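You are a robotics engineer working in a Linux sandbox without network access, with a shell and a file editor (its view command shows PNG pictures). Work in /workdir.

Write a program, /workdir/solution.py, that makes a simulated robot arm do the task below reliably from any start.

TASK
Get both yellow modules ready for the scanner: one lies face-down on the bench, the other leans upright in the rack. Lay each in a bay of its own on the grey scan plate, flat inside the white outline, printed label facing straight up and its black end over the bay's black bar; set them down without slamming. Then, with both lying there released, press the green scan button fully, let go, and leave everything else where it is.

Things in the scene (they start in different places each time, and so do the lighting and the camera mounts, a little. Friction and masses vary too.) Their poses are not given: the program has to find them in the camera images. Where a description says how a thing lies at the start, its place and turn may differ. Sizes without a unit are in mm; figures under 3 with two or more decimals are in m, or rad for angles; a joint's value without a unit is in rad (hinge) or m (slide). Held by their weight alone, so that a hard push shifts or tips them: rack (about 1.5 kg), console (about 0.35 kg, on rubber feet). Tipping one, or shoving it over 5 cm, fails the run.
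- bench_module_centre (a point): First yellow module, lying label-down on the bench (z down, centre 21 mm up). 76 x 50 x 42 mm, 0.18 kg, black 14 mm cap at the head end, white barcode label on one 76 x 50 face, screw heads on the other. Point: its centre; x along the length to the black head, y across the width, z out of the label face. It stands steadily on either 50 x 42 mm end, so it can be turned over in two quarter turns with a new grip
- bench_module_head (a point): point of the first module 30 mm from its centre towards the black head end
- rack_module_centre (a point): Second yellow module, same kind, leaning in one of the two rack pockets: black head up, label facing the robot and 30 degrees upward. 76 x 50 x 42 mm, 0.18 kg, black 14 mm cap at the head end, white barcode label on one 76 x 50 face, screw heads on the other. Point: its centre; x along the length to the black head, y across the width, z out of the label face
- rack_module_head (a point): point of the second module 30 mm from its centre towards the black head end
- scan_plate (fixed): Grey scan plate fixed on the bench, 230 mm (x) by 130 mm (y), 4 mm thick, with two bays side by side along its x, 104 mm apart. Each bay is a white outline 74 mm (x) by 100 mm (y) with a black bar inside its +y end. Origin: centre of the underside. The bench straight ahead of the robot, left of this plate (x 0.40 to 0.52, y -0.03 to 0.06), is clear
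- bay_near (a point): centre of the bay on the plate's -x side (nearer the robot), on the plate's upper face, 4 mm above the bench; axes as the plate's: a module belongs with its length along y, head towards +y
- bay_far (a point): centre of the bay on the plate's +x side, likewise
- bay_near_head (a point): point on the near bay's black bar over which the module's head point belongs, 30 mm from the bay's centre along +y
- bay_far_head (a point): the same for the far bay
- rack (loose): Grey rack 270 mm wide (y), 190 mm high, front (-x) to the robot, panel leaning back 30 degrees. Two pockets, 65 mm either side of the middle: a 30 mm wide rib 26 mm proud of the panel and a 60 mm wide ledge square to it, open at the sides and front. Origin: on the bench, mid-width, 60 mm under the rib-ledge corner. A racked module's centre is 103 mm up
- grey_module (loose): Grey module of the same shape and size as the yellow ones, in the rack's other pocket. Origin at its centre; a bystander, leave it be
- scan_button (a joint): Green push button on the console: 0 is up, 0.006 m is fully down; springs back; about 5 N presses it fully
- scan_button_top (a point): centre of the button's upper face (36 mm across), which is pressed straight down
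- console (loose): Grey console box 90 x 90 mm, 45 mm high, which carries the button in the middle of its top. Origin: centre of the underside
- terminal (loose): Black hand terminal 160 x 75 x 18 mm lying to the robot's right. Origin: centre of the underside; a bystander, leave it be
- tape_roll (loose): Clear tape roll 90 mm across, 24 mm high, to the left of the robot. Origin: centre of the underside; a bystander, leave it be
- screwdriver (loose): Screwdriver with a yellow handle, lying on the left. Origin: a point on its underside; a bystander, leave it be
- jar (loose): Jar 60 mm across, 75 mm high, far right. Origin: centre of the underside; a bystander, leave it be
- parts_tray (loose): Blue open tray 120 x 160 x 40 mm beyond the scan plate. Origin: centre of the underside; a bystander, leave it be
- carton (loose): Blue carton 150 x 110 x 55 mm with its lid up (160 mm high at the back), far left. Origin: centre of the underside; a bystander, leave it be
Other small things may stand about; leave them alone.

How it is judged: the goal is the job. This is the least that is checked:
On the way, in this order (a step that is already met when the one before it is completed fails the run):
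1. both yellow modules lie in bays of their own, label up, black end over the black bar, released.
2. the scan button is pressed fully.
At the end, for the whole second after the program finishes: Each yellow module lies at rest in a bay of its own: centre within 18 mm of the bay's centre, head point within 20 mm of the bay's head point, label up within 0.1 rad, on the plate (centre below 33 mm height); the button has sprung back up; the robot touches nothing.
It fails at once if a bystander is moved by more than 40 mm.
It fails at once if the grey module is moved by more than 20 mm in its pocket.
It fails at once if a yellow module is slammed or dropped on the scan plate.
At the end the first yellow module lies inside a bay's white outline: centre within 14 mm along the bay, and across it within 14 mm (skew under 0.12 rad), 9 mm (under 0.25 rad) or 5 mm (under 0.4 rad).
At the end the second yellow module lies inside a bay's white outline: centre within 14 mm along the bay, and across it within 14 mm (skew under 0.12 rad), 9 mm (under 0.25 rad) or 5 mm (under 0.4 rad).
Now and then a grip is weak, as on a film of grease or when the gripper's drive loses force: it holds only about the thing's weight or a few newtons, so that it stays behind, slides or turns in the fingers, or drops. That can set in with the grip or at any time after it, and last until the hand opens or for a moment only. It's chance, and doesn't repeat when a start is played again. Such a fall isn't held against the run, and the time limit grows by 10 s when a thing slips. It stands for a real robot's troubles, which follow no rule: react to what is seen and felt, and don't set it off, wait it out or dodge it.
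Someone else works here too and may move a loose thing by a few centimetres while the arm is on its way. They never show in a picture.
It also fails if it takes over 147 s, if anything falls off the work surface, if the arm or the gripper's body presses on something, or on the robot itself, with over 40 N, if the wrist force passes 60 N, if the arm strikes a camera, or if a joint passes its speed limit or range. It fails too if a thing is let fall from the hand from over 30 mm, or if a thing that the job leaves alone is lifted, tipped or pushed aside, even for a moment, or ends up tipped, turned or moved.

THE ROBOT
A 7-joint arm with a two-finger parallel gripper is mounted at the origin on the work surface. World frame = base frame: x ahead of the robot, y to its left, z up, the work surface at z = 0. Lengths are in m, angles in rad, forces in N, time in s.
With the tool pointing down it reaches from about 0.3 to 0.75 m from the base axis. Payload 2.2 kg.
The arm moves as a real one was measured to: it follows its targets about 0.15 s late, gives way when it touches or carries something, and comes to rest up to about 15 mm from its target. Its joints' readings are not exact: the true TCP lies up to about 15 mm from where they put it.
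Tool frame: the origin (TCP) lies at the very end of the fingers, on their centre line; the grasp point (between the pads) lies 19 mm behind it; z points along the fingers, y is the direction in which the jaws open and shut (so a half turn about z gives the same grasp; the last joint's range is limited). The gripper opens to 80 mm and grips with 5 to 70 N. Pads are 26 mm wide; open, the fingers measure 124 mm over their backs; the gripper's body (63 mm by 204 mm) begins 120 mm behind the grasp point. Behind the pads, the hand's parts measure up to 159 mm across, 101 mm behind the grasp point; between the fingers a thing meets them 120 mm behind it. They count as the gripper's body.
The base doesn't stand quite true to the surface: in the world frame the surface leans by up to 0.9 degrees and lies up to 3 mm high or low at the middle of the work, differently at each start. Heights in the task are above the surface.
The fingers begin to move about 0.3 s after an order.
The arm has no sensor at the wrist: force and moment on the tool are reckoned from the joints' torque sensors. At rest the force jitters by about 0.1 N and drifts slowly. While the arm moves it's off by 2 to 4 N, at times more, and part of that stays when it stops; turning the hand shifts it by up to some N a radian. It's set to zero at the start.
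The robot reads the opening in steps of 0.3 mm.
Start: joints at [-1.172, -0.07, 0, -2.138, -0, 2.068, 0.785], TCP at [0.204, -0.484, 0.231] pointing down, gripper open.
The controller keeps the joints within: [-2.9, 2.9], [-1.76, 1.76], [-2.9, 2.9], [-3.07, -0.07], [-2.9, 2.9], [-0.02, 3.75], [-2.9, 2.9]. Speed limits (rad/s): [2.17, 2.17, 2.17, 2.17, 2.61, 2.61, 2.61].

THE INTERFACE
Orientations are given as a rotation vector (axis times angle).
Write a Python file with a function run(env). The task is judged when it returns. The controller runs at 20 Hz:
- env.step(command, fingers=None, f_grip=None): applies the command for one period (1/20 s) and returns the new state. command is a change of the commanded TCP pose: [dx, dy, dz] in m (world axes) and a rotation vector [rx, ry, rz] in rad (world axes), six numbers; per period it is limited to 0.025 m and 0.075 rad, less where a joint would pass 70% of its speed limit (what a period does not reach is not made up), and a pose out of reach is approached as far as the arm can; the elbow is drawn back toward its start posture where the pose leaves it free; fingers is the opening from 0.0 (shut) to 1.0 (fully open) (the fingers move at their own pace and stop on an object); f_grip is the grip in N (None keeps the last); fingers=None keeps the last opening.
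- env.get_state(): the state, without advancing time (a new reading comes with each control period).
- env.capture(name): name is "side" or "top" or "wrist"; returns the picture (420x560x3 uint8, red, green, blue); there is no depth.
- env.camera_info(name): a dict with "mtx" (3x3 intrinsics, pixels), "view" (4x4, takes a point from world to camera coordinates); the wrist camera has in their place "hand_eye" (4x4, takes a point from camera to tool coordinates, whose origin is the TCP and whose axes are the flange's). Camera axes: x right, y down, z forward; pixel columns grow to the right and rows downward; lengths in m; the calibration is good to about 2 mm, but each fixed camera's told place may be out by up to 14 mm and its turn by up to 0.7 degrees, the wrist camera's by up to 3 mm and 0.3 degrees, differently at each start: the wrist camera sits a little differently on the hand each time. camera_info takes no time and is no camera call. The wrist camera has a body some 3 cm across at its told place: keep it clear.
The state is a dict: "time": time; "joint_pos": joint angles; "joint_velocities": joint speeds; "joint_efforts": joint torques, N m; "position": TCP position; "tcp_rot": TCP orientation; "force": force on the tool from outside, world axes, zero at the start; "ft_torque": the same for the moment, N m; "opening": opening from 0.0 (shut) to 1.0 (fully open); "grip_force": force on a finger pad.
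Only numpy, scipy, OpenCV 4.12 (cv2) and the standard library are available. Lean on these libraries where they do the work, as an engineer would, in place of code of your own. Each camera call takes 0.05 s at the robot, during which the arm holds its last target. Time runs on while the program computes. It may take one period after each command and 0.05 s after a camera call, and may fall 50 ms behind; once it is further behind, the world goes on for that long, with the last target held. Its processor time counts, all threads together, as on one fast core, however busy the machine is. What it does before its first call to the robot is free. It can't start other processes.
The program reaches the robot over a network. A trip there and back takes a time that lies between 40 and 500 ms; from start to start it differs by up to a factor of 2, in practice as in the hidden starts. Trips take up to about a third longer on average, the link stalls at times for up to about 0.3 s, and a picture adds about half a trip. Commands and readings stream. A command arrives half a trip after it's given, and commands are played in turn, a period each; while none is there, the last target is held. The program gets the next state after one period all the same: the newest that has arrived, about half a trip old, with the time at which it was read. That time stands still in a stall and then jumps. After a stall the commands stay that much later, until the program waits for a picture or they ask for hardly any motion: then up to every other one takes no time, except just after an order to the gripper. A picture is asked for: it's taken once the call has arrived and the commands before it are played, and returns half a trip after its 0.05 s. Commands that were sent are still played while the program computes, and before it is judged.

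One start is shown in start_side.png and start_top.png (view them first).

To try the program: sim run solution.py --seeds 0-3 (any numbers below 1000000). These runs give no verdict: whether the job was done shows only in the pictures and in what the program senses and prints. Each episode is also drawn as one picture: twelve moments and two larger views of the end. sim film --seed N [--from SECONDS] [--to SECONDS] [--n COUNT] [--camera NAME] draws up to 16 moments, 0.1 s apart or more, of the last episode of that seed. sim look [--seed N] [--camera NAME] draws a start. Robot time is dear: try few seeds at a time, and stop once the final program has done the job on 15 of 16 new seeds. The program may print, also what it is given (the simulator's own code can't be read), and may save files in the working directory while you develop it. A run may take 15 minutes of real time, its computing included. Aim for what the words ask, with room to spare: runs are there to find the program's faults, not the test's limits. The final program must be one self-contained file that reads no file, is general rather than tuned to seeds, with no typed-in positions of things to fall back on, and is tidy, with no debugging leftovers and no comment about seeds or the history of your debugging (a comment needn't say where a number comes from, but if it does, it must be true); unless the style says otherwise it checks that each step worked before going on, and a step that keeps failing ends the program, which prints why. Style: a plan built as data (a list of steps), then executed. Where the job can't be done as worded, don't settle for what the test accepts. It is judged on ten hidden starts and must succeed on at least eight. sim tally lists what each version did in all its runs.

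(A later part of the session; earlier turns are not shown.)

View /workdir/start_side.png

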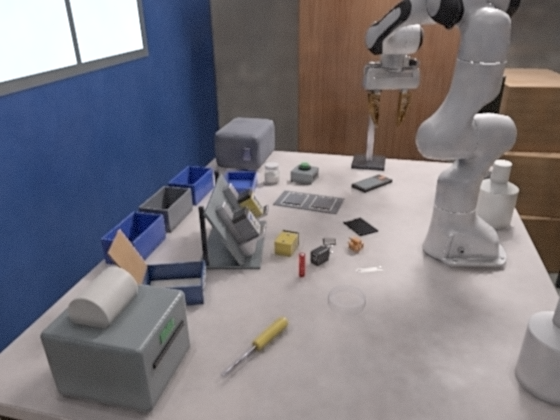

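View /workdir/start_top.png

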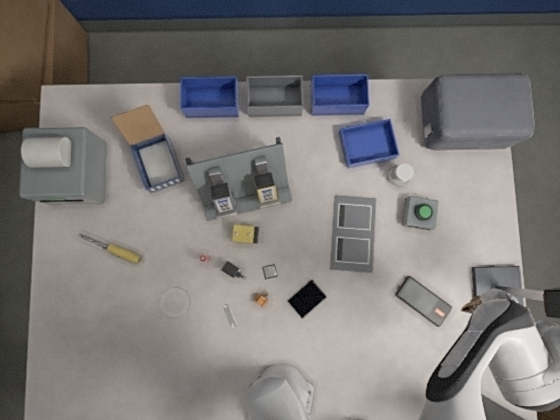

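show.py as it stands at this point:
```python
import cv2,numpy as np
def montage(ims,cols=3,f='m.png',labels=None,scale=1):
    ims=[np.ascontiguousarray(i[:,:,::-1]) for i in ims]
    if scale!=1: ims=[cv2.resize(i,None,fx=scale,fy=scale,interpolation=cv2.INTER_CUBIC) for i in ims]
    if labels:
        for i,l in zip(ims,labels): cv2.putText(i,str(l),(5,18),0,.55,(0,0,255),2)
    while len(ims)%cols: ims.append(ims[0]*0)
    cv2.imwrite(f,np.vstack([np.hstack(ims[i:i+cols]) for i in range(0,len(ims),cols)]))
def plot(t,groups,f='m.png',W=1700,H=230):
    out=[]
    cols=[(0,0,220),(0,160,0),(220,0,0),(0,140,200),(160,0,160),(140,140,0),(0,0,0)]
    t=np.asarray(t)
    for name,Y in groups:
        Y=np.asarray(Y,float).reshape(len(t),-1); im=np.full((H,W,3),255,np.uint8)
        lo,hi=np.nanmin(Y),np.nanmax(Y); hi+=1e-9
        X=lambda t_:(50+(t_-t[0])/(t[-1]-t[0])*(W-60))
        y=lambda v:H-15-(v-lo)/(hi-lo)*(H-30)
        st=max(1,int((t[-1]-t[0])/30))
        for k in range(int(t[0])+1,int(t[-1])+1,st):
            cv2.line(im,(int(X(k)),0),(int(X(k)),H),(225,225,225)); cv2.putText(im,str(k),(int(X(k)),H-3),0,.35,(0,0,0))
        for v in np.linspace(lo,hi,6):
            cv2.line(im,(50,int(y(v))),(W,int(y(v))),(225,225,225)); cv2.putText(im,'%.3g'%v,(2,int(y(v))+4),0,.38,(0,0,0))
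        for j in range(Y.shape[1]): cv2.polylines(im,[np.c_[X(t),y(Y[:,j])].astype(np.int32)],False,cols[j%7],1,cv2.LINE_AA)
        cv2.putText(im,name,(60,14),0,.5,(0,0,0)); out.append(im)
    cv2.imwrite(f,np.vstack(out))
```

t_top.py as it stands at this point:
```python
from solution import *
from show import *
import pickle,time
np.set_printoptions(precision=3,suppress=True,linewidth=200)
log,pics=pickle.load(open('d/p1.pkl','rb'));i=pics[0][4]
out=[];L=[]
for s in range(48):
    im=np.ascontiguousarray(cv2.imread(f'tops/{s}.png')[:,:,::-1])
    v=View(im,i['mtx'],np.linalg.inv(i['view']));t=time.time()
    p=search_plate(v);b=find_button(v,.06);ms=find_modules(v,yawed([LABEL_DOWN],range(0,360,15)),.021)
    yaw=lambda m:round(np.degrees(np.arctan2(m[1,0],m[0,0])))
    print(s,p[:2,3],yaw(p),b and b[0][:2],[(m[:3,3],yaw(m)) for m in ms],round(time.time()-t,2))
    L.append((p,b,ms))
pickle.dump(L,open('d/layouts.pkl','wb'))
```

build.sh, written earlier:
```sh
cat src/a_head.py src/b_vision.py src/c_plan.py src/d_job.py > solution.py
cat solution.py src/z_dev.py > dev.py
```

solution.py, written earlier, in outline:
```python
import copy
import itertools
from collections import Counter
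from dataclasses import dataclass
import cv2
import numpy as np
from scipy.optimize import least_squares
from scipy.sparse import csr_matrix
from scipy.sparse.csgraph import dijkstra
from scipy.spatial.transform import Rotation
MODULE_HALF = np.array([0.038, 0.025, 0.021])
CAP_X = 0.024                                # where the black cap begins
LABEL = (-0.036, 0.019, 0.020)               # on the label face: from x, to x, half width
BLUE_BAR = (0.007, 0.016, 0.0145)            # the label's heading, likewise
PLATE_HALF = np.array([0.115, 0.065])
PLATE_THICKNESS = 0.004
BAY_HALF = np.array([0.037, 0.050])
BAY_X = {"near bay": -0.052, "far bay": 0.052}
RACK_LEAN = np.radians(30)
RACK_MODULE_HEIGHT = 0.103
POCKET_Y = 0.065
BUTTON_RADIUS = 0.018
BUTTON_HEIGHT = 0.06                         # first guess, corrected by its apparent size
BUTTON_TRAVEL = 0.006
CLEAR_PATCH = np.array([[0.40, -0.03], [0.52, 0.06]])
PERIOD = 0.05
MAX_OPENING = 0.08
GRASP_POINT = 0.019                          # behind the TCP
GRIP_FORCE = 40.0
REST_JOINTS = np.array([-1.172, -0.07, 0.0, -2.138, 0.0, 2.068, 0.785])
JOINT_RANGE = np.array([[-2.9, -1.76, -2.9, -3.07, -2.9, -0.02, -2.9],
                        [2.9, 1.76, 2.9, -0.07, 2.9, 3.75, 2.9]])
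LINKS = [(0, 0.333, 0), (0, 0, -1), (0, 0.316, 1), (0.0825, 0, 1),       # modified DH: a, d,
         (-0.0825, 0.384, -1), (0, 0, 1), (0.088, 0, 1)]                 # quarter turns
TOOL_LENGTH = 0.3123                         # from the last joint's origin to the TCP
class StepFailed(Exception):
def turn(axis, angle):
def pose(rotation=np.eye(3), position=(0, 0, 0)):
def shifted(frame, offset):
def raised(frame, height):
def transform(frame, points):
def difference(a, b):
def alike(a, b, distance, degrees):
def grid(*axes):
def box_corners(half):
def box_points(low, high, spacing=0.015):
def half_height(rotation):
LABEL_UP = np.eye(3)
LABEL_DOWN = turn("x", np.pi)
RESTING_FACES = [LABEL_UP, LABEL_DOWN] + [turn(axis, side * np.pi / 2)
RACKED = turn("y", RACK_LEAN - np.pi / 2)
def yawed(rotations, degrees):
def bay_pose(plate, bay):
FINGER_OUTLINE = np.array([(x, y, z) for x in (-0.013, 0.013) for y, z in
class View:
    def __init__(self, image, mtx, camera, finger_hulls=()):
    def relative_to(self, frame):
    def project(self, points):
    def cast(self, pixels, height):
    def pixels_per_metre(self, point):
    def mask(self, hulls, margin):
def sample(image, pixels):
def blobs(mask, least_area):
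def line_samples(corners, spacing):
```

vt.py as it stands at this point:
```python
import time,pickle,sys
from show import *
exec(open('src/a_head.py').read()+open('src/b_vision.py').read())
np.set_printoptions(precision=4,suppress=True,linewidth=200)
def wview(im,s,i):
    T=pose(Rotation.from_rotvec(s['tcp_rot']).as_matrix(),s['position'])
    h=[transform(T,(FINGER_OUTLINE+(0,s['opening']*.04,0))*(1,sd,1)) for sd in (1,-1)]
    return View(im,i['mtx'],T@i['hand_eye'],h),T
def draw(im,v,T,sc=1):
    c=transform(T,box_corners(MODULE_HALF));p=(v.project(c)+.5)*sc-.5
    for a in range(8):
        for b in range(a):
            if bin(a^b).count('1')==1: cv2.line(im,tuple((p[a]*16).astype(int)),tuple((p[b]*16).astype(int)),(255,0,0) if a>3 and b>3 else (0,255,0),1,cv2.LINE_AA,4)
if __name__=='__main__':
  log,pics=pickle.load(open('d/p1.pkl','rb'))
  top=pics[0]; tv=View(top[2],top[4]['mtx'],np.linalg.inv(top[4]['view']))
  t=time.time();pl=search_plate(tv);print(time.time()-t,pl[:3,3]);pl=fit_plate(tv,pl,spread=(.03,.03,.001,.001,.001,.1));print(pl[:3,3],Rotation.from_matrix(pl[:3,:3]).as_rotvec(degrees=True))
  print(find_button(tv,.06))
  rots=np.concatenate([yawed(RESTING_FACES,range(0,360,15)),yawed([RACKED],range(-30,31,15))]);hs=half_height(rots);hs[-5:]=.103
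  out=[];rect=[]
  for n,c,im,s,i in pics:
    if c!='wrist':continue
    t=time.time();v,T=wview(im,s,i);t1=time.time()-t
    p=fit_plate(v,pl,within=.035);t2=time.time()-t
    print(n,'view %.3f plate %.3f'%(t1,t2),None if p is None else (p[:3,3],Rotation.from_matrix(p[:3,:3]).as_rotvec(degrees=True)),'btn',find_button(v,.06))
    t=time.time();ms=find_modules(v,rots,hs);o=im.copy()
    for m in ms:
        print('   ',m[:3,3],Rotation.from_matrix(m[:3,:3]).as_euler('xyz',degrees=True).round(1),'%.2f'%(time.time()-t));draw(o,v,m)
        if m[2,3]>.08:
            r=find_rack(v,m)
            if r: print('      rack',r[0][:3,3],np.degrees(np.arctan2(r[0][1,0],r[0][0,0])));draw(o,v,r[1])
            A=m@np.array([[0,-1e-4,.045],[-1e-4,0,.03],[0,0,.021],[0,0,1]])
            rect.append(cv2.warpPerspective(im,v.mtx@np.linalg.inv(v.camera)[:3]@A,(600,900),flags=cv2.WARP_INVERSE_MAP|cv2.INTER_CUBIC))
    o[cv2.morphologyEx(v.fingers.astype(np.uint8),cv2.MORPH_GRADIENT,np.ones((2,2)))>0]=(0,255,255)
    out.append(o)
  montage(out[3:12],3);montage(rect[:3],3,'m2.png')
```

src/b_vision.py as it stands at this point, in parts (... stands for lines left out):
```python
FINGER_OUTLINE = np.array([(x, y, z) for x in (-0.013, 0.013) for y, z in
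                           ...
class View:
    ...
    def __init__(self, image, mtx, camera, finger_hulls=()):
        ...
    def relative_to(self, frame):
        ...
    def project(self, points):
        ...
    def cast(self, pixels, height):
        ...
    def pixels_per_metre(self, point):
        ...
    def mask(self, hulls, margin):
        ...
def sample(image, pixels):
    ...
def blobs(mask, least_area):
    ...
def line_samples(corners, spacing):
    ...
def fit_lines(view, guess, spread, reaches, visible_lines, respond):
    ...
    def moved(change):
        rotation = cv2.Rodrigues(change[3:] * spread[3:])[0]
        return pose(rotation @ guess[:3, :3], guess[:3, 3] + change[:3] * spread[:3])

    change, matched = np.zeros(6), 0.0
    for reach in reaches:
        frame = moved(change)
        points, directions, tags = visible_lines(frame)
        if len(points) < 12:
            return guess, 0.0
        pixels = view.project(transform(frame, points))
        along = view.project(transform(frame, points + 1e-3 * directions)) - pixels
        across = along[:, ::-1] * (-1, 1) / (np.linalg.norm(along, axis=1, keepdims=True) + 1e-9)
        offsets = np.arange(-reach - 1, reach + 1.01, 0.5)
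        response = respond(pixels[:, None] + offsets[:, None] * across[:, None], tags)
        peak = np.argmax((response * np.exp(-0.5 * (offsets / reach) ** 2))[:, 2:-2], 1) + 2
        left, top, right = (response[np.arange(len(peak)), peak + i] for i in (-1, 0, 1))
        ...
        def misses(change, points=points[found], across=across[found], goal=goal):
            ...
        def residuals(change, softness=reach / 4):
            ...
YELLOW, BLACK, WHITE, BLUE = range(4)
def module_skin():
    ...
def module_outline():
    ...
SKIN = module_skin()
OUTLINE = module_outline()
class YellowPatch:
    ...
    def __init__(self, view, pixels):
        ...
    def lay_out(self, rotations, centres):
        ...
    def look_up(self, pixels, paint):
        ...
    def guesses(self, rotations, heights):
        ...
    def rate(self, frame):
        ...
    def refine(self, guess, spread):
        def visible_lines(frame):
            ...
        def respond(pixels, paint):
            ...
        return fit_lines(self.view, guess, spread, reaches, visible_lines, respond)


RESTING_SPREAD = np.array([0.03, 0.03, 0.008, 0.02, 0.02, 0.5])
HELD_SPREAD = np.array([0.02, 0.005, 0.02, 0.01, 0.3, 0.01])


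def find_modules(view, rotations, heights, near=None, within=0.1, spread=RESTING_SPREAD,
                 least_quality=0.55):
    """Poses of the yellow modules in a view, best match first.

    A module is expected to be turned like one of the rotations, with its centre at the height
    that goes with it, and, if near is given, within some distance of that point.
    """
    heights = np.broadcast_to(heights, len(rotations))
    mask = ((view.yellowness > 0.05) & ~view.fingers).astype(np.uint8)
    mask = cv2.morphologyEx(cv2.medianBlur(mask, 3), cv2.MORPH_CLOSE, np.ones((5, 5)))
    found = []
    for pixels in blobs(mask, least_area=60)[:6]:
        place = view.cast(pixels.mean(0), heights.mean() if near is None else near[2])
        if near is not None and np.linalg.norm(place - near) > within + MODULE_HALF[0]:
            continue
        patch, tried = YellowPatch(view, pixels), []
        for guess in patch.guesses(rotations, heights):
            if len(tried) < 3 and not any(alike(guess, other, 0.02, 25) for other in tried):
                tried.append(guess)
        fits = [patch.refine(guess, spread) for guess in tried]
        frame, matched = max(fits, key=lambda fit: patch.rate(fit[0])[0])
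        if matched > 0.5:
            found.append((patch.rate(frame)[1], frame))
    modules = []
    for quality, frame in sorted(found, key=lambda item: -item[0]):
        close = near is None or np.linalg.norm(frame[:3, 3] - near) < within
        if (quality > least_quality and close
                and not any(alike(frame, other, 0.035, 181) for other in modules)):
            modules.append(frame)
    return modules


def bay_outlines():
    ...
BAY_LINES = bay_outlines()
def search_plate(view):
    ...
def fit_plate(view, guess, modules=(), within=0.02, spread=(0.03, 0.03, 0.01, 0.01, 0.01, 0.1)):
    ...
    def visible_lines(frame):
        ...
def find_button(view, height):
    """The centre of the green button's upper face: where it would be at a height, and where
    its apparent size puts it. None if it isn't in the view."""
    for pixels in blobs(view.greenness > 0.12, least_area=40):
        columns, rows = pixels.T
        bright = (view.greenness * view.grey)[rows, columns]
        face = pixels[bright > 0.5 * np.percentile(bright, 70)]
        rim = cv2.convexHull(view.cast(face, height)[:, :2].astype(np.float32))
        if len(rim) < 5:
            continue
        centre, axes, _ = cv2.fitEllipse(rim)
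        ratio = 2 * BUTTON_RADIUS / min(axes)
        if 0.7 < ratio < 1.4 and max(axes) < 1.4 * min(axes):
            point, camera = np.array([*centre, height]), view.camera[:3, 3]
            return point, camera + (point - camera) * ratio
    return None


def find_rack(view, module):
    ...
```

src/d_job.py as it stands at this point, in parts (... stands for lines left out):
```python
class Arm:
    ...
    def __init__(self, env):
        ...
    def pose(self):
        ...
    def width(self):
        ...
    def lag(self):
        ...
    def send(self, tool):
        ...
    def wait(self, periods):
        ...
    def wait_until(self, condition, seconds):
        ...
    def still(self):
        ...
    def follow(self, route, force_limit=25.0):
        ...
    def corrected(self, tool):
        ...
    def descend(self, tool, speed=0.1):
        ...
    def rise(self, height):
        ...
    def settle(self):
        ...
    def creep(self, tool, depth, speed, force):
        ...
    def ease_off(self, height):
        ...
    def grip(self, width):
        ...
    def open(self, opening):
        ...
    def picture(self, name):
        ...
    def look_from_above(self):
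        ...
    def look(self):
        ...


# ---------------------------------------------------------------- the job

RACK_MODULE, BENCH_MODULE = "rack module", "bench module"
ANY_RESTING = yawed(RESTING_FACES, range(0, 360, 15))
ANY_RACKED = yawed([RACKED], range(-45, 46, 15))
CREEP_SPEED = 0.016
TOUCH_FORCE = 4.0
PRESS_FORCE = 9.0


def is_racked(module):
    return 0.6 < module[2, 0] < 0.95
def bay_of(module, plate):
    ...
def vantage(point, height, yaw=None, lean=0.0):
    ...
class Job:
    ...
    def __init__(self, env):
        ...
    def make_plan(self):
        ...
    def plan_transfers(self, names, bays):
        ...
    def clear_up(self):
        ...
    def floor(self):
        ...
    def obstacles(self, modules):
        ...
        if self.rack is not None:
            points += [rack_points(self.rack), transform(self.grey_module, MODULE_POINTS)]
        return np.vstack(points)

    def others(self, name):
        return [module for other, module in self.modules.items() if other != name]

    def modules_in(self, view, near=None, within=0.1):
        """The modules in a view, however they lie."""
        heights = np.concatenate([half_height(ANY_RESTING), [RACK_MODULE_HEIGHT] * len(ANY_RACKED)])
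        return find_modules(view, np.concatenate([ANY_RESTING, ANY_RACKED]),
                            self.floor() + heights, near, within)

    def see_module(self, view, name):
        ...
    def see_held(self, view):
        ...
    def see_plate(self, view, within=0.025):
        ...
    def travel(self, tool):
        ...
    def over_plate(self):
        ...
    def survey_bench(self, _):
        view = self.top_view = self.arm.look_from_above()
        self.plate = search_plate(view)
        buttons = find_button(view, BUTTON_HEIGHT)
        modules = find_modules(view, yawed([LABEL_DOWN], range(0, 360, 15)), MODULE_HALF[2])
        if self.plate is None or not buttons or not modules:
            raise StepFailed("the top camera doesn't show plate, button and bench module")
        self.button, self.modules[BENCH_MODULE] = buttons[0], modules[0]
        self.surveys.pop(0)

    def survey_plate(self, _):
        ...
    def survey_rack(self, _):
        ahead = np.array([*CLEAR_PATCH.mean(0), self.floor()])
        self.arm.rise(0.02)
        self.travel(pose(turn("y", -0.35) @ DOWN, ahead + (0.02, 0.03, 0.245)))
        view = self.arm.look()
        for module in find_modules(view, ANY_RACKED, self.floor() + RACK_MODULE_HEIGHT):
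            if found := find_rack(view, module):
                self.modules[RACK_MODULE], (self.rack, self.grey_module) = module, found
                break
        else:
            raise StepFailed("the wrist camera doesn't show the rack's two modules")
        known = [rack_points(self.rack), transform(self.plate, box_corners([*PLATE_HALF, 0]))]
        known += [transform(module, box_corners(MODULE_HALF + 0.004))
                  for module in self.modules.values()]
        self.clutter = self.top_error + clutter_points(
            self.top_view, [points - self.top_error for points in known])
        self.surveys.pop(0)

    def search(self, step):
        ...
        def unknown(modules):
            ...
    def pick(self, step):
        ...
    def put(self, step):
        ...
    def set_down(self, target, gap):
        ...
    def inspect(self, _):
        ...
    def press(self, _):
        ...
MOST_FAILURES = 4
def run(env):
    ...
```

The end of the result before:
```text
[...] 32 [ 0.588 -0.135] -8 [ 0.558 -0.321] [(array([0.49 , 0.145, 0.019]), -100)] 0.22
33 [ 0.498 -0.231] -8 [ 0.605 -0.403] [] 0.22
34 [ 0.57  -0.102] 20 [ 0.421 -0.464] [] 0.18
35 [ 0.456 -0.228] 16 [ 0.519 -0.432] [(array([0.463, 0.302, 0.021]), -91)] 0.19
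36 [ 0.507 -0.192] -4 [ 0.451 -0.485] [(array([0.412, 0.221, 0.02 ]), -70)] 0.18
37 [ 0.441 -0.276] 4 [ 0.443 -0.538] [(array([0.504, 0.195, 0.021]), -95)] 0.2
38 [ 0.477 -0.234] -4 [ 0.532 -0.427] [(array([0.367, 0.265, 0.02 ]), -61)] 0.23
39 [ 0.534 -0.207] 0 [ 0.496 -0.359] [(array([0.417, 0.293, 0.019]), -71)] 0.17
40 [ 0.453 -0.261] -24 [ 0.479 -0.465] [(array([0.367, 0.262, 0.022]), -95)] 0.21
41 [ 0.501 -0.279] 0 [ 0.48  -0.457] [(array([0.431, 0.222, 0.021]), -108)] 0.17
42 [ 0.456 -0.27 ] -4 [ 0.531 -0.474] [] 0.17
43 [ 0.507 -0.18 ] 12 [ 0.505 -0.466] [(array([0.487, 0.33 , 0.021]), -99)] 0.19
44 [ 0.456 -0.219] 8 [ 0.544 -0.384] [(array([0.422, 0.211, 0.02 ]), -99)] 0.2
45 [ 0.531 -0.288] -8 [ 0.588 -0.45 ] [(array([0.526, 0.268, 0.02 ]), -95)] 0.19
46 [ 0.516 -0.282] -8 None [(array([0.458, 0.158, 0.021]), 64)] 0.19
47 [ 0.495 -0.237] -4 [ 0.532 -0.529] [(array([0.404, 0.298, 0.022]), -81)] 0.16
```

```bash
cd /workdir; cat > t_top2.py <<'E'
from solution import *
from show import *
from vt import draw
import pickle,time
np.set_printoptions(precision=2,suppress=True,linewidth=200)
log,pics=pickle.load(open('d/p1.pkl','rb'));i=pics[0][4]
out=[];L=[]
R=yawed([LABEL_DOWN],range(0,360,15))
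for s in [0,1,2,4,8,10,18,19,20,23,31,34,46,16,39,13]:
    im=np.ascontiguousarray(cv2.imread(f'tops/{s}.png')[:,:,::-1])
    v=View(im,i['mtx'],np.linalg.inv(i['view']))
    mask = ((v.yellowness > 0.05)).astype(np.uint8)
    mask = cv2.morphologyEx(cv2.medianBlur(mask, 3), cv2.MORPH_CLOSE, np.ones((5, 5)))
    res=[]
    for px in blobs(mask,60):
        P=YellowPatch(v,px);g=P.guesses(R,np.full(24,.021))[0];f,m=P.refine(g,RESTING_SPREAD)
        res.append((round(P.rate(f)[1],2),round(m,2),len(px),f,px))
    res.sort(key=lambda r:-r[0]);print(s,[tuple(map(float,r[:3])) for r in res])
    x,y=v.project(res[0][3][:3,3]).astype(int)
    o=cv2.resize(im,None,fx=5,fy=5,interpolation=cv2.INTER_CUBIC);draw(o,v,res[0][3],5)
    out.append(o[5*y-130:5*y+130,5*x-130:5*x+130])
    if s in(16,19,46):
        for px in blobs(v.greenness>.08,20): print('   green',len(px),px.mean(0),np.percentile(v.greenness[px[:,1],px[:,0]],[50,90]))
montage(out,6)
E
python3 t_top2.py
```

View /workdir/m.png

```text
0 [(0.84, 0.48, 565.0), (0.16, 0.0, 467.0), (-0.06, 0.48, 206.0)]
1 [(0.98, 0.44, 302.0), (0.96, 0.24, 7274.0), (0.91, 0.39, 62.0), (0.88, 0.39, 1581.0), (0.88, 0.26, 81.0), (0.87, 0.2, 2531.0), (0.8, 0.3, 115.0), (0.79, 0.45, 573.0), (0.78, 0.27, 210.0), (0.24, 0.45, 368.0), (0.0, 0.0, 463.0)]
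2 [(0.83, 0.35, 498.0), (0.14, 0.44, 109.0), (0.04, 0.44, 119.0), (-0.02, 0.25, 387.0)]
4 [(0.7, 0.45, 526.0), (0.21, 0.46, 264.0), (-0.03, 0.0, 383.0)]
8 [(0.74, 0.5, 564.0), (0.26, 0.39, 281.0), (0.08, 0.23, 456.0)]
10 [(0.83, 0.66, 558.0), (0.13, 0.5, 294.0), (0.01, 0.0, 471.0)]
18 [(0.79, 0.4, 578.0), (-0.0, 0.61, 151.0), (-0.07, 0.21, 445.0)]
19 [(0.94, 0.4, 85.0), (0.78, 0.55, 458.0), (0.2, 0.46, 102.0), (0.14, 0.43, 72.0), (-0.05, 0.0, 364.0)]
   green 132 [446.34 219.43] [0.11 0.13]
20 [(0.79, 0.44, 555.0), (0.1, 0.0, 435.0), (-0.3, 0.29, 61.0)]
23 [(0.79, 0.43, 500.0), (0.13, 0.14, 428.0), (-0.04, 0.31, 96.0)]
31 [(0.8, 0.36, 533.0), (0.09, 0.21, 399.0)]
34 [(0.72, 0.5, 492.0), (0.06, 0.0, 399.0)]
46 [(0.75, 0.62, 556.0), (-0.05, 0.44, 185.0), (-0.08, 0.0, 417.0)]
   green 141 [429.18 209.77] [0.12 0.17]
16 [(0.84, 0.75, 568.0), (0.08, 0.0, 489.0), (0.01, 0.43, 188.0)]
   green 121 [431.79 239.22] [0.12 0.14]
39 [(0.77, 0.55, 496.0), (-0.05, 0.0, 369.0)]
13 [(0.72, 0.57, 449.0), (0.15, 0.21, 187.0), (-0.01, 0.14, 393.0)]
Traceback (most recent call last):
  File "/workdir/t_top2.py", line 24, in <module>
    montage(out,6)
    ~~~~~~~^^^^^^^
  File "/workdir/show.py", line 8, in montage
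    cv2.imwrite(f,np.vstack([np.hstack(ims[i:i+cols]) for i in range(0,len(ims),cols)]))
                             ~~~~~~~~~^^^^^^^^^^^^^^^
ValueError: all the input array dimensions except for the concatenation axis must match exactly, but along dimension 0, the array at index 0 has size 260 and the array at index 1 has size 0
```

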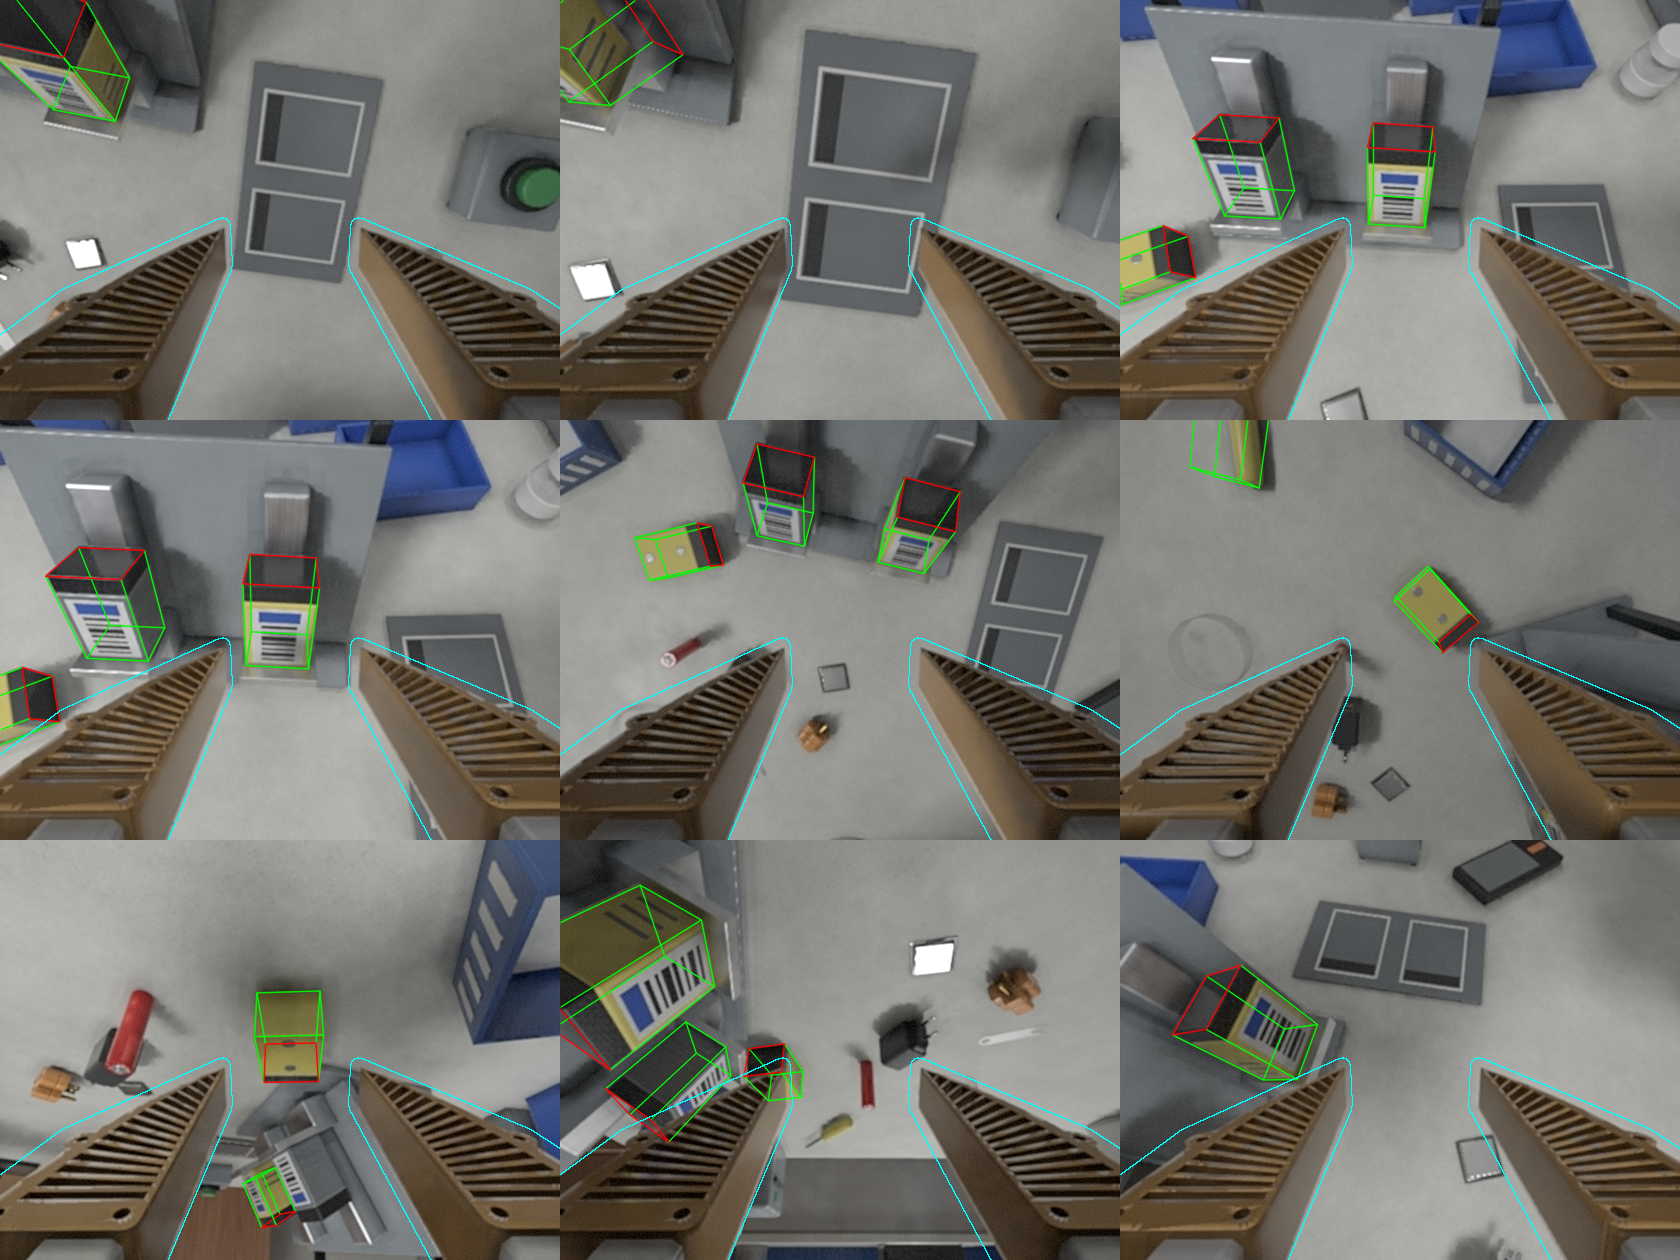

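```bash
cd /workdir; sed -i 's/        P=YellowPatch(v,px);/        if not(90<px[:,1].mean()<320): continue\n        P=YellowPatch(v,px);/; s/res.append((round(P.rate(f)\[1\],2),round(m,2),len(px),f,px))/res.append((round(P.rate(f)[1],2),round(m,2),round(float(np.percentile(v.yellowness[px[:,1],px[:,0]],80)),2),f,px))/' t_top2.py; python3 t_top2.py
```

View /workdir/m.png

```text
0 [(0.84, 0.48, 0.26), (0.16, 0.0, 0.24), (-0.06, 0.48, 0.1)]
1 [(0.98, 0.44, 0.05), (0.91, 0.39, 0.05), (0.88, 0.39, 0.06), (0.79, 0.45, 0.3), (0.78, 0.27, 0.05), (0.24, 0.45, 0.13), (0.0, 0.0, 0.29)]
2 [(0.83, 0.35, 0.21), (0.14, 0.44, 0.09), (0.04, 0.44, 0.09), (-0.02, 0.25, 0.19)]
4 [(0.7, 0.45, 0.23), (0.21, 0.46, 0.1), (-0.03, 0.0, 0.22)]
8 [(0.74, 0.5, 0.26), (0.26, 0.39, 0.11), (0.08, 0.23, 0.26)]
10 [(0.83, 0.66, 0.29), (0.13, 0.5, 0.13), (0.01, 0.0, 0.28)]
18 [(0.79, 0.4, 0.28), (-0.0, 0.61, 0.09), (-0.07, 0.21, 0.27)]
19 [(0.78, 0.55, 0.17), (0.2, 0.46, 0.08), (0.14, 0.43, 0.08), (-0.05, 0.0, 0.15)]
   green 132 [446.34 219.43] [0.11 0.13]
20 [(0.79, 0.44, 0.2), (0.1, 0.0, 0.2), (-0.3, 0.29, 0.08)]
23 [(0.79, 0.43, 0.21), (0.13, 0.14, 0.19), (-0.04, 0.31, 0.07)]
31 [(0.8, 0.36, 0.17), (0.09, 0.21, 0.16)]
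34 [(0.72, 0.5, 0.16), (0.06, 0.0, 0.16)]
46 [(0.75, 0.62, 0.22), (-0.05, 0.44, 0.09), (-0.08, 0.0, 0.22)]
   green 141 [429.18 209.77] [0.12 0.17]
16 [(0.84, 0.75, 0.27), (0.08, 0.0, 0.24), (0.01, 0.43, 0.1)]
   green 121 [431.79 239.22] [0.12 0.14]
39 [(0.77, 0.55, 0.18), (-0.05, 0.0, 0.17)]
13 [(0.72, 0.57, 0.14), (0.15, 0.21, 0.11), (-0.01, 0.14, 0.17)]
Traceback (most recent call last):
  File "/workdir/t_top2.py", line 25, in <module>
    montage(out,6)
    ~~~~~~~^^^^^^^
  File "/workdir/show.py", line 8, in montage
    cv2.imwrite(f,np.vstack([np.hstack(ims[i:i+cols]) for i in range(0,len(ims),cols)]))
                  ~~~~~~~~~^^^^^^^^^^^^^^^^^^^^^^^^^^^^^^^^^^^^^^^^^^^^^^^^^^^^^^^^^^^^
ValueError: all the input array dimensions except for the concatenation axis must match exactly, but along dimension 1, the array at index 0 has size 1505 and the array at index 1 has size 1560
```

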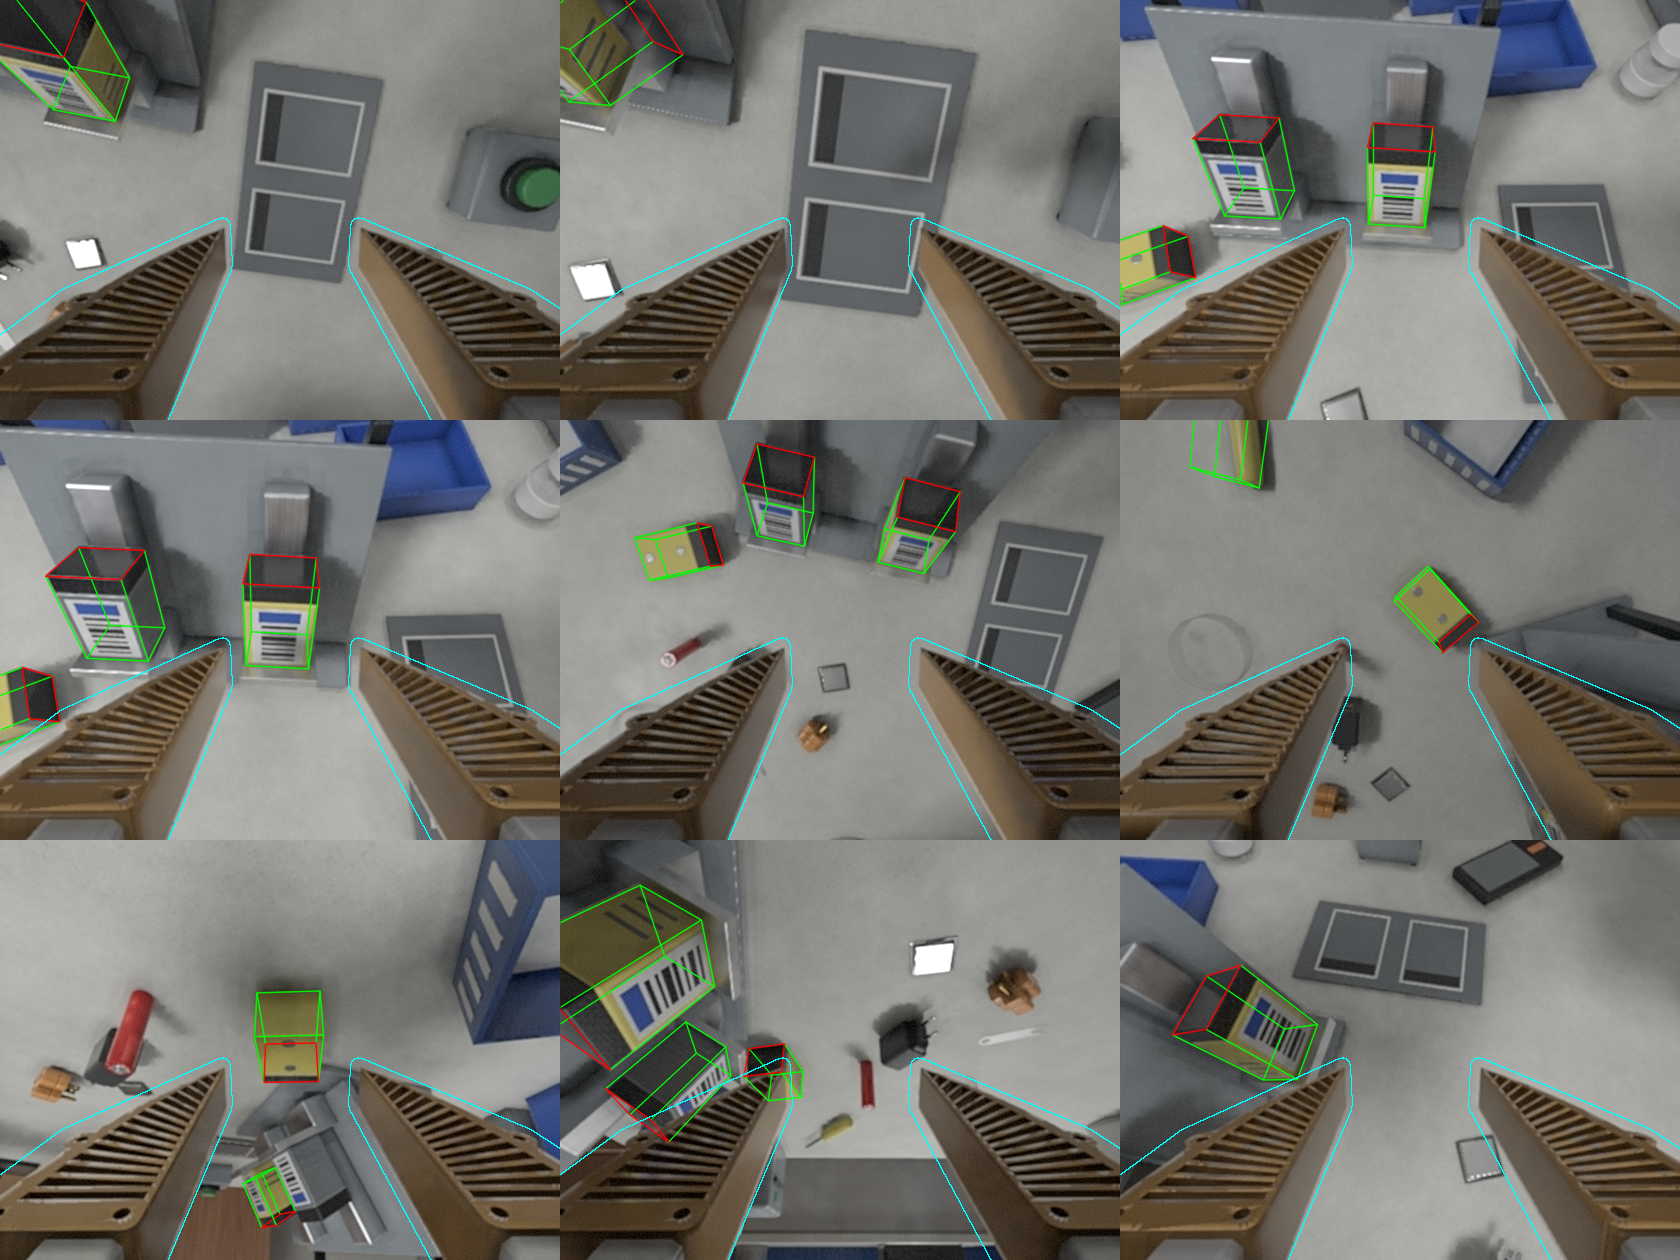

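```bash
cd /workdir; python3 - <<'E'
s=open('src/b_vision.py').read()
s=s.replace("""        peak = np.argmax((response * np.exp(-0.5 * (offsets / reach) ** 2))[:, 2:-2], 1) + 2
""","""        peaks = response * (response >= np.maximum(np.roll(response, 1, 1), np.roll(response, -1, 1)))
        peak = np.argmax((peaks * np.exp(-0.5 * (offsets / reach) ** 2))[:, 2:-2], 1) + 2
""")
s=s.replace("""    for pixels in blobs(mask, least_area=60)[:6]:
        place = view.cast(pixels.mean(0), heights.mean() if near is None else near[2])
        if near is not None and np.linalg.norm(place - near) > within + MODULE_HALF[0]:
            continue
""","""    for pixels in blobs(mask, least_area=60):
        faint = np.percentile(view.yellowness[pixels[:, 1], pixels[:, 0]], 80) < 0.08
        if faint or np.linalg.norm(view.cast(pixels.mean(0), near[2]) - near) > within + 0.05:
            continue
""")
s=s.replace("near=None, within=0.1, spread","near, within, spread")
s=s.replace("""    that goes with it, and, if near is given, within some distance of that point.""","""    that goes with it and within some distance of the point near.""")
s=s.replace("close = near is None or np.linalg","close = np.linalg")
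s=s.replace("view.greenness > 0.12","view.greenness > 0.07")
open('src/b_vision.py','w').write(s)
s=open('src/d_job.py').read()
s=s.replace("def modules_in(self, view, near=None, within=0.1):","def modules_in(self, view, near=AHEAD, within=0.55):")
s=s.replace("CREEP_SPEED = 0.016","AHEAD = np.array([*CLEAR_PATCH.mean(0), 0])          # the middle of the work\nCREEP_SPEED = 0.016")
s=s.replace("range(0, 360, 15)), MODULE_HALF[2])","range(0, 360, 15)), MODULE_HALF[2],\n                               AHEAD, 0.55)")
s=s.replace("        ahead = np.array([*CLEAR_PATCH.mean(0), self.floor()])\n","").replace("ahead + (0.02, 0.03, 0.245)","AHEAD + (0.02, 0.03, self.floor() + 0.245)")
s=s.replace("        for module in find_modules(view, ANY_RACKED, self.floor() + RACK_MODULE_HEIGHT):","        height = self.floor() + RACK_MODULE_HEIGHT\n        for module in find_modules(view, ANY_RACKED, height, AHEAD + (0, 0, height), 0.4):")
open('src/d_job.py','w').write(s)
E
sh build.sh; sed -i 's/15)),.021)/15)),.021,AHEAD,.55)/' t_top.py; python3 t_top.py;  sed -i 's/if not(90<px\[:,1\].mean()<320)/if not(90<px[:,1].mean()<320) or np.percentile(v.yellowness[px[:,1],px[:,0]],80)<.08/' t_top2.py; python3 t_top2.py; sed -i 's/find_modules(v,rots,hs)/find_modules(v,rots,hs,np.array([.46,0,.03]),.55)/; s/montage(out\[3:12\],3);/montage(out[3:12],3,"m3.png");/' vt.py; python3 vt.py
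```

View /workdir/m.png

```text
0 [ 0.435 -0.222] -8 [ 0.444 -0.437] [(array([0.521, 0.218, 0.018]), -79)] 0.24
1 [ 0.483 -0.162] 16 [ 0.471 -0.526] [(array([0.532, 0.29 , 0.02 ]), -68)] 0.24
2 [ 0.501 -0.276] 4 [ 0.445 -0.501] [(array([0.462, 0.148, 0.016]), -91)] 0.27
3 [ 0.411 -0.327] -4 [ 0.479 -0.49 ] [(array([0.549, 0.241, 0.019]), -109)] 0.18
4 [ 0.528 -0.156] -8 [ 0.554 -0.314] [(array([0.478, 0.288, 0.017]), -61)] 0.23
5 [ 0.465 -0.204] -8 [ 0.465 -0.36 ] [(array([0.504, 0.299, 0.019]), -89)] 0.19
6 [ 0.444 -0.339] -4 [ 0.449 -0.508] [(array([0.535, 0.16 , 0.018]), -69)] 0.23
7 [ 0.489 -0.21 ] -12 [ 0.436 -0.541] [(array([0.552, 0.194, 0.019]), -100)] 0.23
8 [ 0.477 -0.282] 0 [ 0.457 -0.453] [(array([0.457, 0.186, 0.019]), 93)] 0.23
9 [ 0.474 -0.294] 8 [ 0.467 -0.486] [(array([0.466, 0.326, 0.021]), -84)] 0.19
10 [ 0.588 -0.135] -4 [ 0.548 -0.33 ] [(array([0.462, 0.096, 0.018]), -109)] 0.23
11 [ 0.492 -0.33 ] -12 [ 0.42  -0.488] [(array([0.366, 0.252, 0.022]), -95)] 0.21
12 [ 0.522 -0.195] -4 [ 0.575 -0.385] [(array([0.393, 0.232, 0.021]), -71)] 0.22
13 [ 0.63  -0.111] 8 [ 0.517 -0.357] [(array([0.419, 0.366, 0.021]), -107)] 0.21
14 [ 0.369 -0.333] -20 [ 0.579 -0.404] [(array([0.504, 0.112, 0.02 ]), -54)] 0.19
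15 [ 0.441 -0.276] -24 [ 0.489 -0.485] [(array([0.536, 0.334, 0.019]), -99)] 0.21
16 [ 0.408 -0.3  ] -4 [ 0.424 -0.457] [(array([0.449, 0.053, 0.018]), -114)] 0.21
17 [ 0.6   -0.192] 12 [ 0.598 -0.394] [(array([0.45 , 0.271, 0.02 ]), -108)] 0.21
18 [ 0.456 -0.237] -16 [ 0.558 -0.461] [(array([0.45 , 0.243, 0.019]), -69)] 0.22
19 [ 0.411 -0.306] -28 [ 0.481 -0.502] [(array([0.431, 0.162, 0.018]), -112)] 0.18
20 [ 0.504 -0.237] 4 [ 0.542 -0.471] [(array([0.413, 0.328, 0.018]), -70)] 0.19
21 [ 0.396 -0.279] -24 [ 0.486 -0.474] [(array([0.518, 0.313, 0.021]), -93)] 0.17
22 [ 0.501 -0.18 ] 16 [ 0.616 -0.408] [(array([0.47 , 0.291, 0.023]), -101)] 0.22
23 [ 0.468 -0.261] -12 [ 0.568 -0.425] [(array([0.531, 0.142, 0.019]), -140)] 0.18
24 [ 0.561 -0.135] 8 [ 0.516 -0.385] [(array([0.535, 0.153, 0.018]), -85)] 0.22
25 [ 0.447 -0.3  ] -4 [ 0.491 -0.504] [(array([0.513, 0.138, 0.017]), -105)] 0.17
26 [ 0.546 -0.141] 12 [ 0.463 -0.418] [(array([0.435, 0.299, 0.018]), -84)] 0.21
27 [ 0.474 -0.258] -16 [ 0.502 -0.514] [(array([0.59 , 0.215, 0.02 ]), -89)] 0.22
28 [ 0.405 -0.324] -28 [ 0.428 -0.529] [(array([0.559, 0.205, 0.021]), -124)] 0.18
29 [ 0.585 -0.168] 0 [ 0.513 -0.548] [(array([0.5  , 0.229, 0.019]), -56)] 0.22
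30 [ 0.498 -0.204] 12 [ 0.558 -0.355] [(array([0.522, 0.121, 0.021]), -128)] 0.21
31 [ 0.408 -0.273] -8 [ 0.533 -0.433] [(array([0.37 , 0.314, 0.02 ]), -40)] 0.18
32 [ 0.588 -0.135] -8 [ 0.559 -0.321] [(array([0.49 , 0.145, 0.018]), -99)] 0.22
33 [ 0.498 -0.231] -8 [ 0.605 -0.403] [(array([0.427, 0.247, 0.021]), -63)] 0.22
34 [ 0.57  -0.102] 20 [ 0.421 -0.464] [(array([0.398, 0.238, 0.017]), -115)] 0.19
35 [ 0.456 -0.228] 16 [ 0.519 -0.432] [(array([0.463, 0.301, 0.021]), -91)] 0.19
36 [ 0.507 -0.192] -4 [ 0.451 -0.485] [(array([0.412, 0.223, 0.018]), -67)] 0.21
37 [ 0.441 -0.276] 4 [ 0.443 -0.538] [(array([0.503, 0.194, 0.022]), -99)] 0.23
38 [ 0.477 -0.234] -4 [ 0.533 -0.428] [(array([0.368, 0.266, 0.02 ]), -60)] 0.23
39 [ 0.534 -0.207] 0 [ 0.497 -0.36 ] [(array([0.418, 0.293, 0.018]), -72)] 0.19
40 [ 0.453 -0.261] -24 [ 0.479 -0.465] [(array([0.367, 0.262, 0.022]), -95)] 0.22
41 [ 0.501 -0.279] 0 [ 0.48  -0.456] [(array([0.429, 0.221, 0.023]), -113)] 0.19
42 [ 0.456 -0.27 ] -4 [ 0.531 -0.474] [(array([0.409, 0.304, 0.019]), 116)] 0.19
43 [ 0.507 -0.18 ] 12 [ 0.506 -0.466] [(array([0.487, 0.329, 0.023]), -100)] 0.22
44 [ 0.456 -0.219] 8 [ 0.544 -0.384] [(array([0.422, 0.211, 0.019]), -100)] 0.19
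45 [ 0.531 -0.288] -8 [ 0.588 -0.45 ] [(array([0.527, 0.268, 0.02 ]), -96)] 0.23
46 [ 0.516 -0.282] -8 [ 0.509 -0.452] [(array([0.457, 0.158, 0.021]), 65)] 0.22
47 [ 0.495 -0.237] -4 [ 0.532 -0.529] [(array([0.404, 0.298, 0.021]), -82)] 0.19
0 [(0.85, 0.9, 0.26), (0.15, 0.24, 0.24), (-0.06, 0.73, 0.1)]
1 [(0.8, 0.92, 0.3), (0.29, 0.8, 0.13), (-0.02, 0.3, 0.29)]
2 [(0.83, 0.9, 0.21), (0.13, 0.57, 0.09), (0.12, 0.64, 0.09), (-0.02, 0.36, 0.19)]
4 [(0.73, 0.75, 0.23), (0.19, 0.68, 0.1), (-0.06, 0.35, 0.22)]
8 [(0.75, 0.73, 0.26), (0.25, 0.64, 0.11), (0.05, 0.39, 0.26)]
10 [(0.84, 1.0, 0.29), (0.12, 0.73, 0.13), (-0.03, 0.2, 0.28)]
18 [(0.81, 0.82, 0.28), (-0.01, 0.71, 0.09), (-0.07, 0.35, 0.27)]
19 [(0.78, 0.87, 0.17), (-0.06, 0.25, 0.15)]
   green 132 [446.34 219.43] [0.11 0.13]
20 [(0.82, 0.89, 0.2), (0.09, 0.32, 0.2)]
23 [(0.83, 0.97, 0.21), (0.08, 0.33, 0.19)]
31 [(0.81, 0.67, 0.17), (0.05, 0.32, 0.16)]
34 [(0.72, 0.86, 0.16), (0.02, 0.29, 0.16)]
46 [(0.75, 0.91, 0.22), (-0.04, 0.7, 0.09), (-0.09, 0.24, 0.22)]
   green 141 [429.18 209.77] [0.12 0.17]
16 [(0.83, 0.99, 0.27), (0.05, 0.26, 0.24), (-0.0, 0.68, 0.1)]
   green 121 [431.79 239.22] [0.12 0.14]
39 [(0.77, 0.88, 0.18), (-0.07, 0.21, 0.17)]
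13 [(0.72, 0.89, 0.14), (0.12, 0.36, 0.11), (-0.04, 0.33, 0.17)]
0.12728571891784668 [ 0.435 -0.222  0.004]
[ 0.4353 -0.2229  0.0041] [-0.0007 -0.0002 -7.8647]
(array([ 0.4441, -0.4369,  0.06  ]), array([ 0.4445, -0.4395,  0.0525]))
start view 0.010 plate 0.022 (array([ 0.431 , -0.2428,  0.0029]), array([-0.61  , -0.0356, -8.5632])) btn (array([ 0.4409, -0.4523,  0.06  ]), array([ 0.4418, -0.4519,  0.0585]))
btn view 0.009 plate 0.022 (array([ 0.4343, -0.2383,  0.0081]), array([-0.2155,  0.0462, -8.4651])) btn (array([ 0.438 , -0.4484,  0.06  ]), array([ 0.4383, -0.4486,  0.0632]))
btnclosed view 0.007 plate 0.020 (array([ 0.4344, -0.2379,  0.0076]), array([-0.5156, -0.0897, -8.4815])) btn (array([ 0.4382, -0.4482,  0.06  ]), array([ 0.4384, -0.4484,  0.0618]))
plate view 0.008 plate 0.020 (array([ 0.4347, -0.2383,  0.013 ]), array([-0.1827, -0.503 , -8.6235])) btn (array([ 0.4364, -0.4612,  0.06  ]), array([ 0.4383, -0.4536,  0.0694]))
    [ 0.542  -0.0637  0.1092] [ -0.6 -60.3 -11.5] 0.14
plate2 view 0.008 plate 0.024 (array([ 0.435 , -0.2357,  0.0131]), array([-0.2895, -0.7109, -8.4108])) btn None
rack view 0.007 plate 0.020 (array([ 0.4383, -0.225 ,  0.0115]), array([-0.0554, -0.1166, -8.6572])) btn None
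    [ 0.5402 -0.0531  0.1163] [  1.4 -59.2 -13.7] 0.15
      rack [0.554  0.0099 0.0133] -12.347392173113288
    [0.5213 0.2197 0.028 ] [-179.4   -0.1  -77.2] 0.17
rack2 view 0.007 plate 0.020 (array([ 0.4385, -0.2253,  0.0096]), array([-0.1087, -0.1053, -8.2862])) btn None
    [ 0.5402 -0.0523  0.1156] [  2.  -59.3 -14. ] 0.14
      rack [0.554  0.0109 0.0126] -12.24170789243395
mid view 0.011 plate 0.023 (array([ 0.4351, -0.2349,  0.0163]), array([-0.19  , -0.589 , -9.0333])) btn None
    [0.5232 0.2048 0.026 ] [-178.9   -0.1  -77.9] 0.17
    [ 0.5413 -0.0645  0.1113] [ -0.9 -59.8 -13.3] 0.17
      rack [ 0.5552 -0.0016  0.0083] -12.415332508261104
mod0 view 0.007 plate 0.012 None btn None
    [0.5216 0.2067 0.0289] [179.7  -1.  -78.1] 0.15
mod1 view 0.007 plate 0.020 (array([ 0.4432, -0.2305,  0.0064]), array([-0.0381, -0.1659, -8.0533])) btn None
    [0.5228 0.2138 0.0324] [-178.6    0.5  -77.6] 0.08
st1 view 0.007 plate 0.076 None btn None
    [ 0.5354 -0.0593  0.1075] [ -2.  -59.5 -10.3] 0.37
      rack [0.5475 0.0001 0.0045] -11.455340601223536
    [0.5131 0.2118 0.0171] [179.9  -0.3 -77.6] 0.39
st2 view 0.007 plate 0.020 (array([ 0.4422, -0.2247,  0.0134]), array([-0.0369, -1.2879, -8.0441])) btn None
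    [ 0.5424 -0.0505  0.1156] [  2.4 -60.1 -13.1] 0.15
pl view 0.007 plate 0.027 (array([ 0.4236, -0.2362,  0.0073]), array([-0.9622,  0.9455, -8.4942])) btn None
    [0.5095 0.1898 0.0169] [179.7  -0.6 -79.9] 0.19
```

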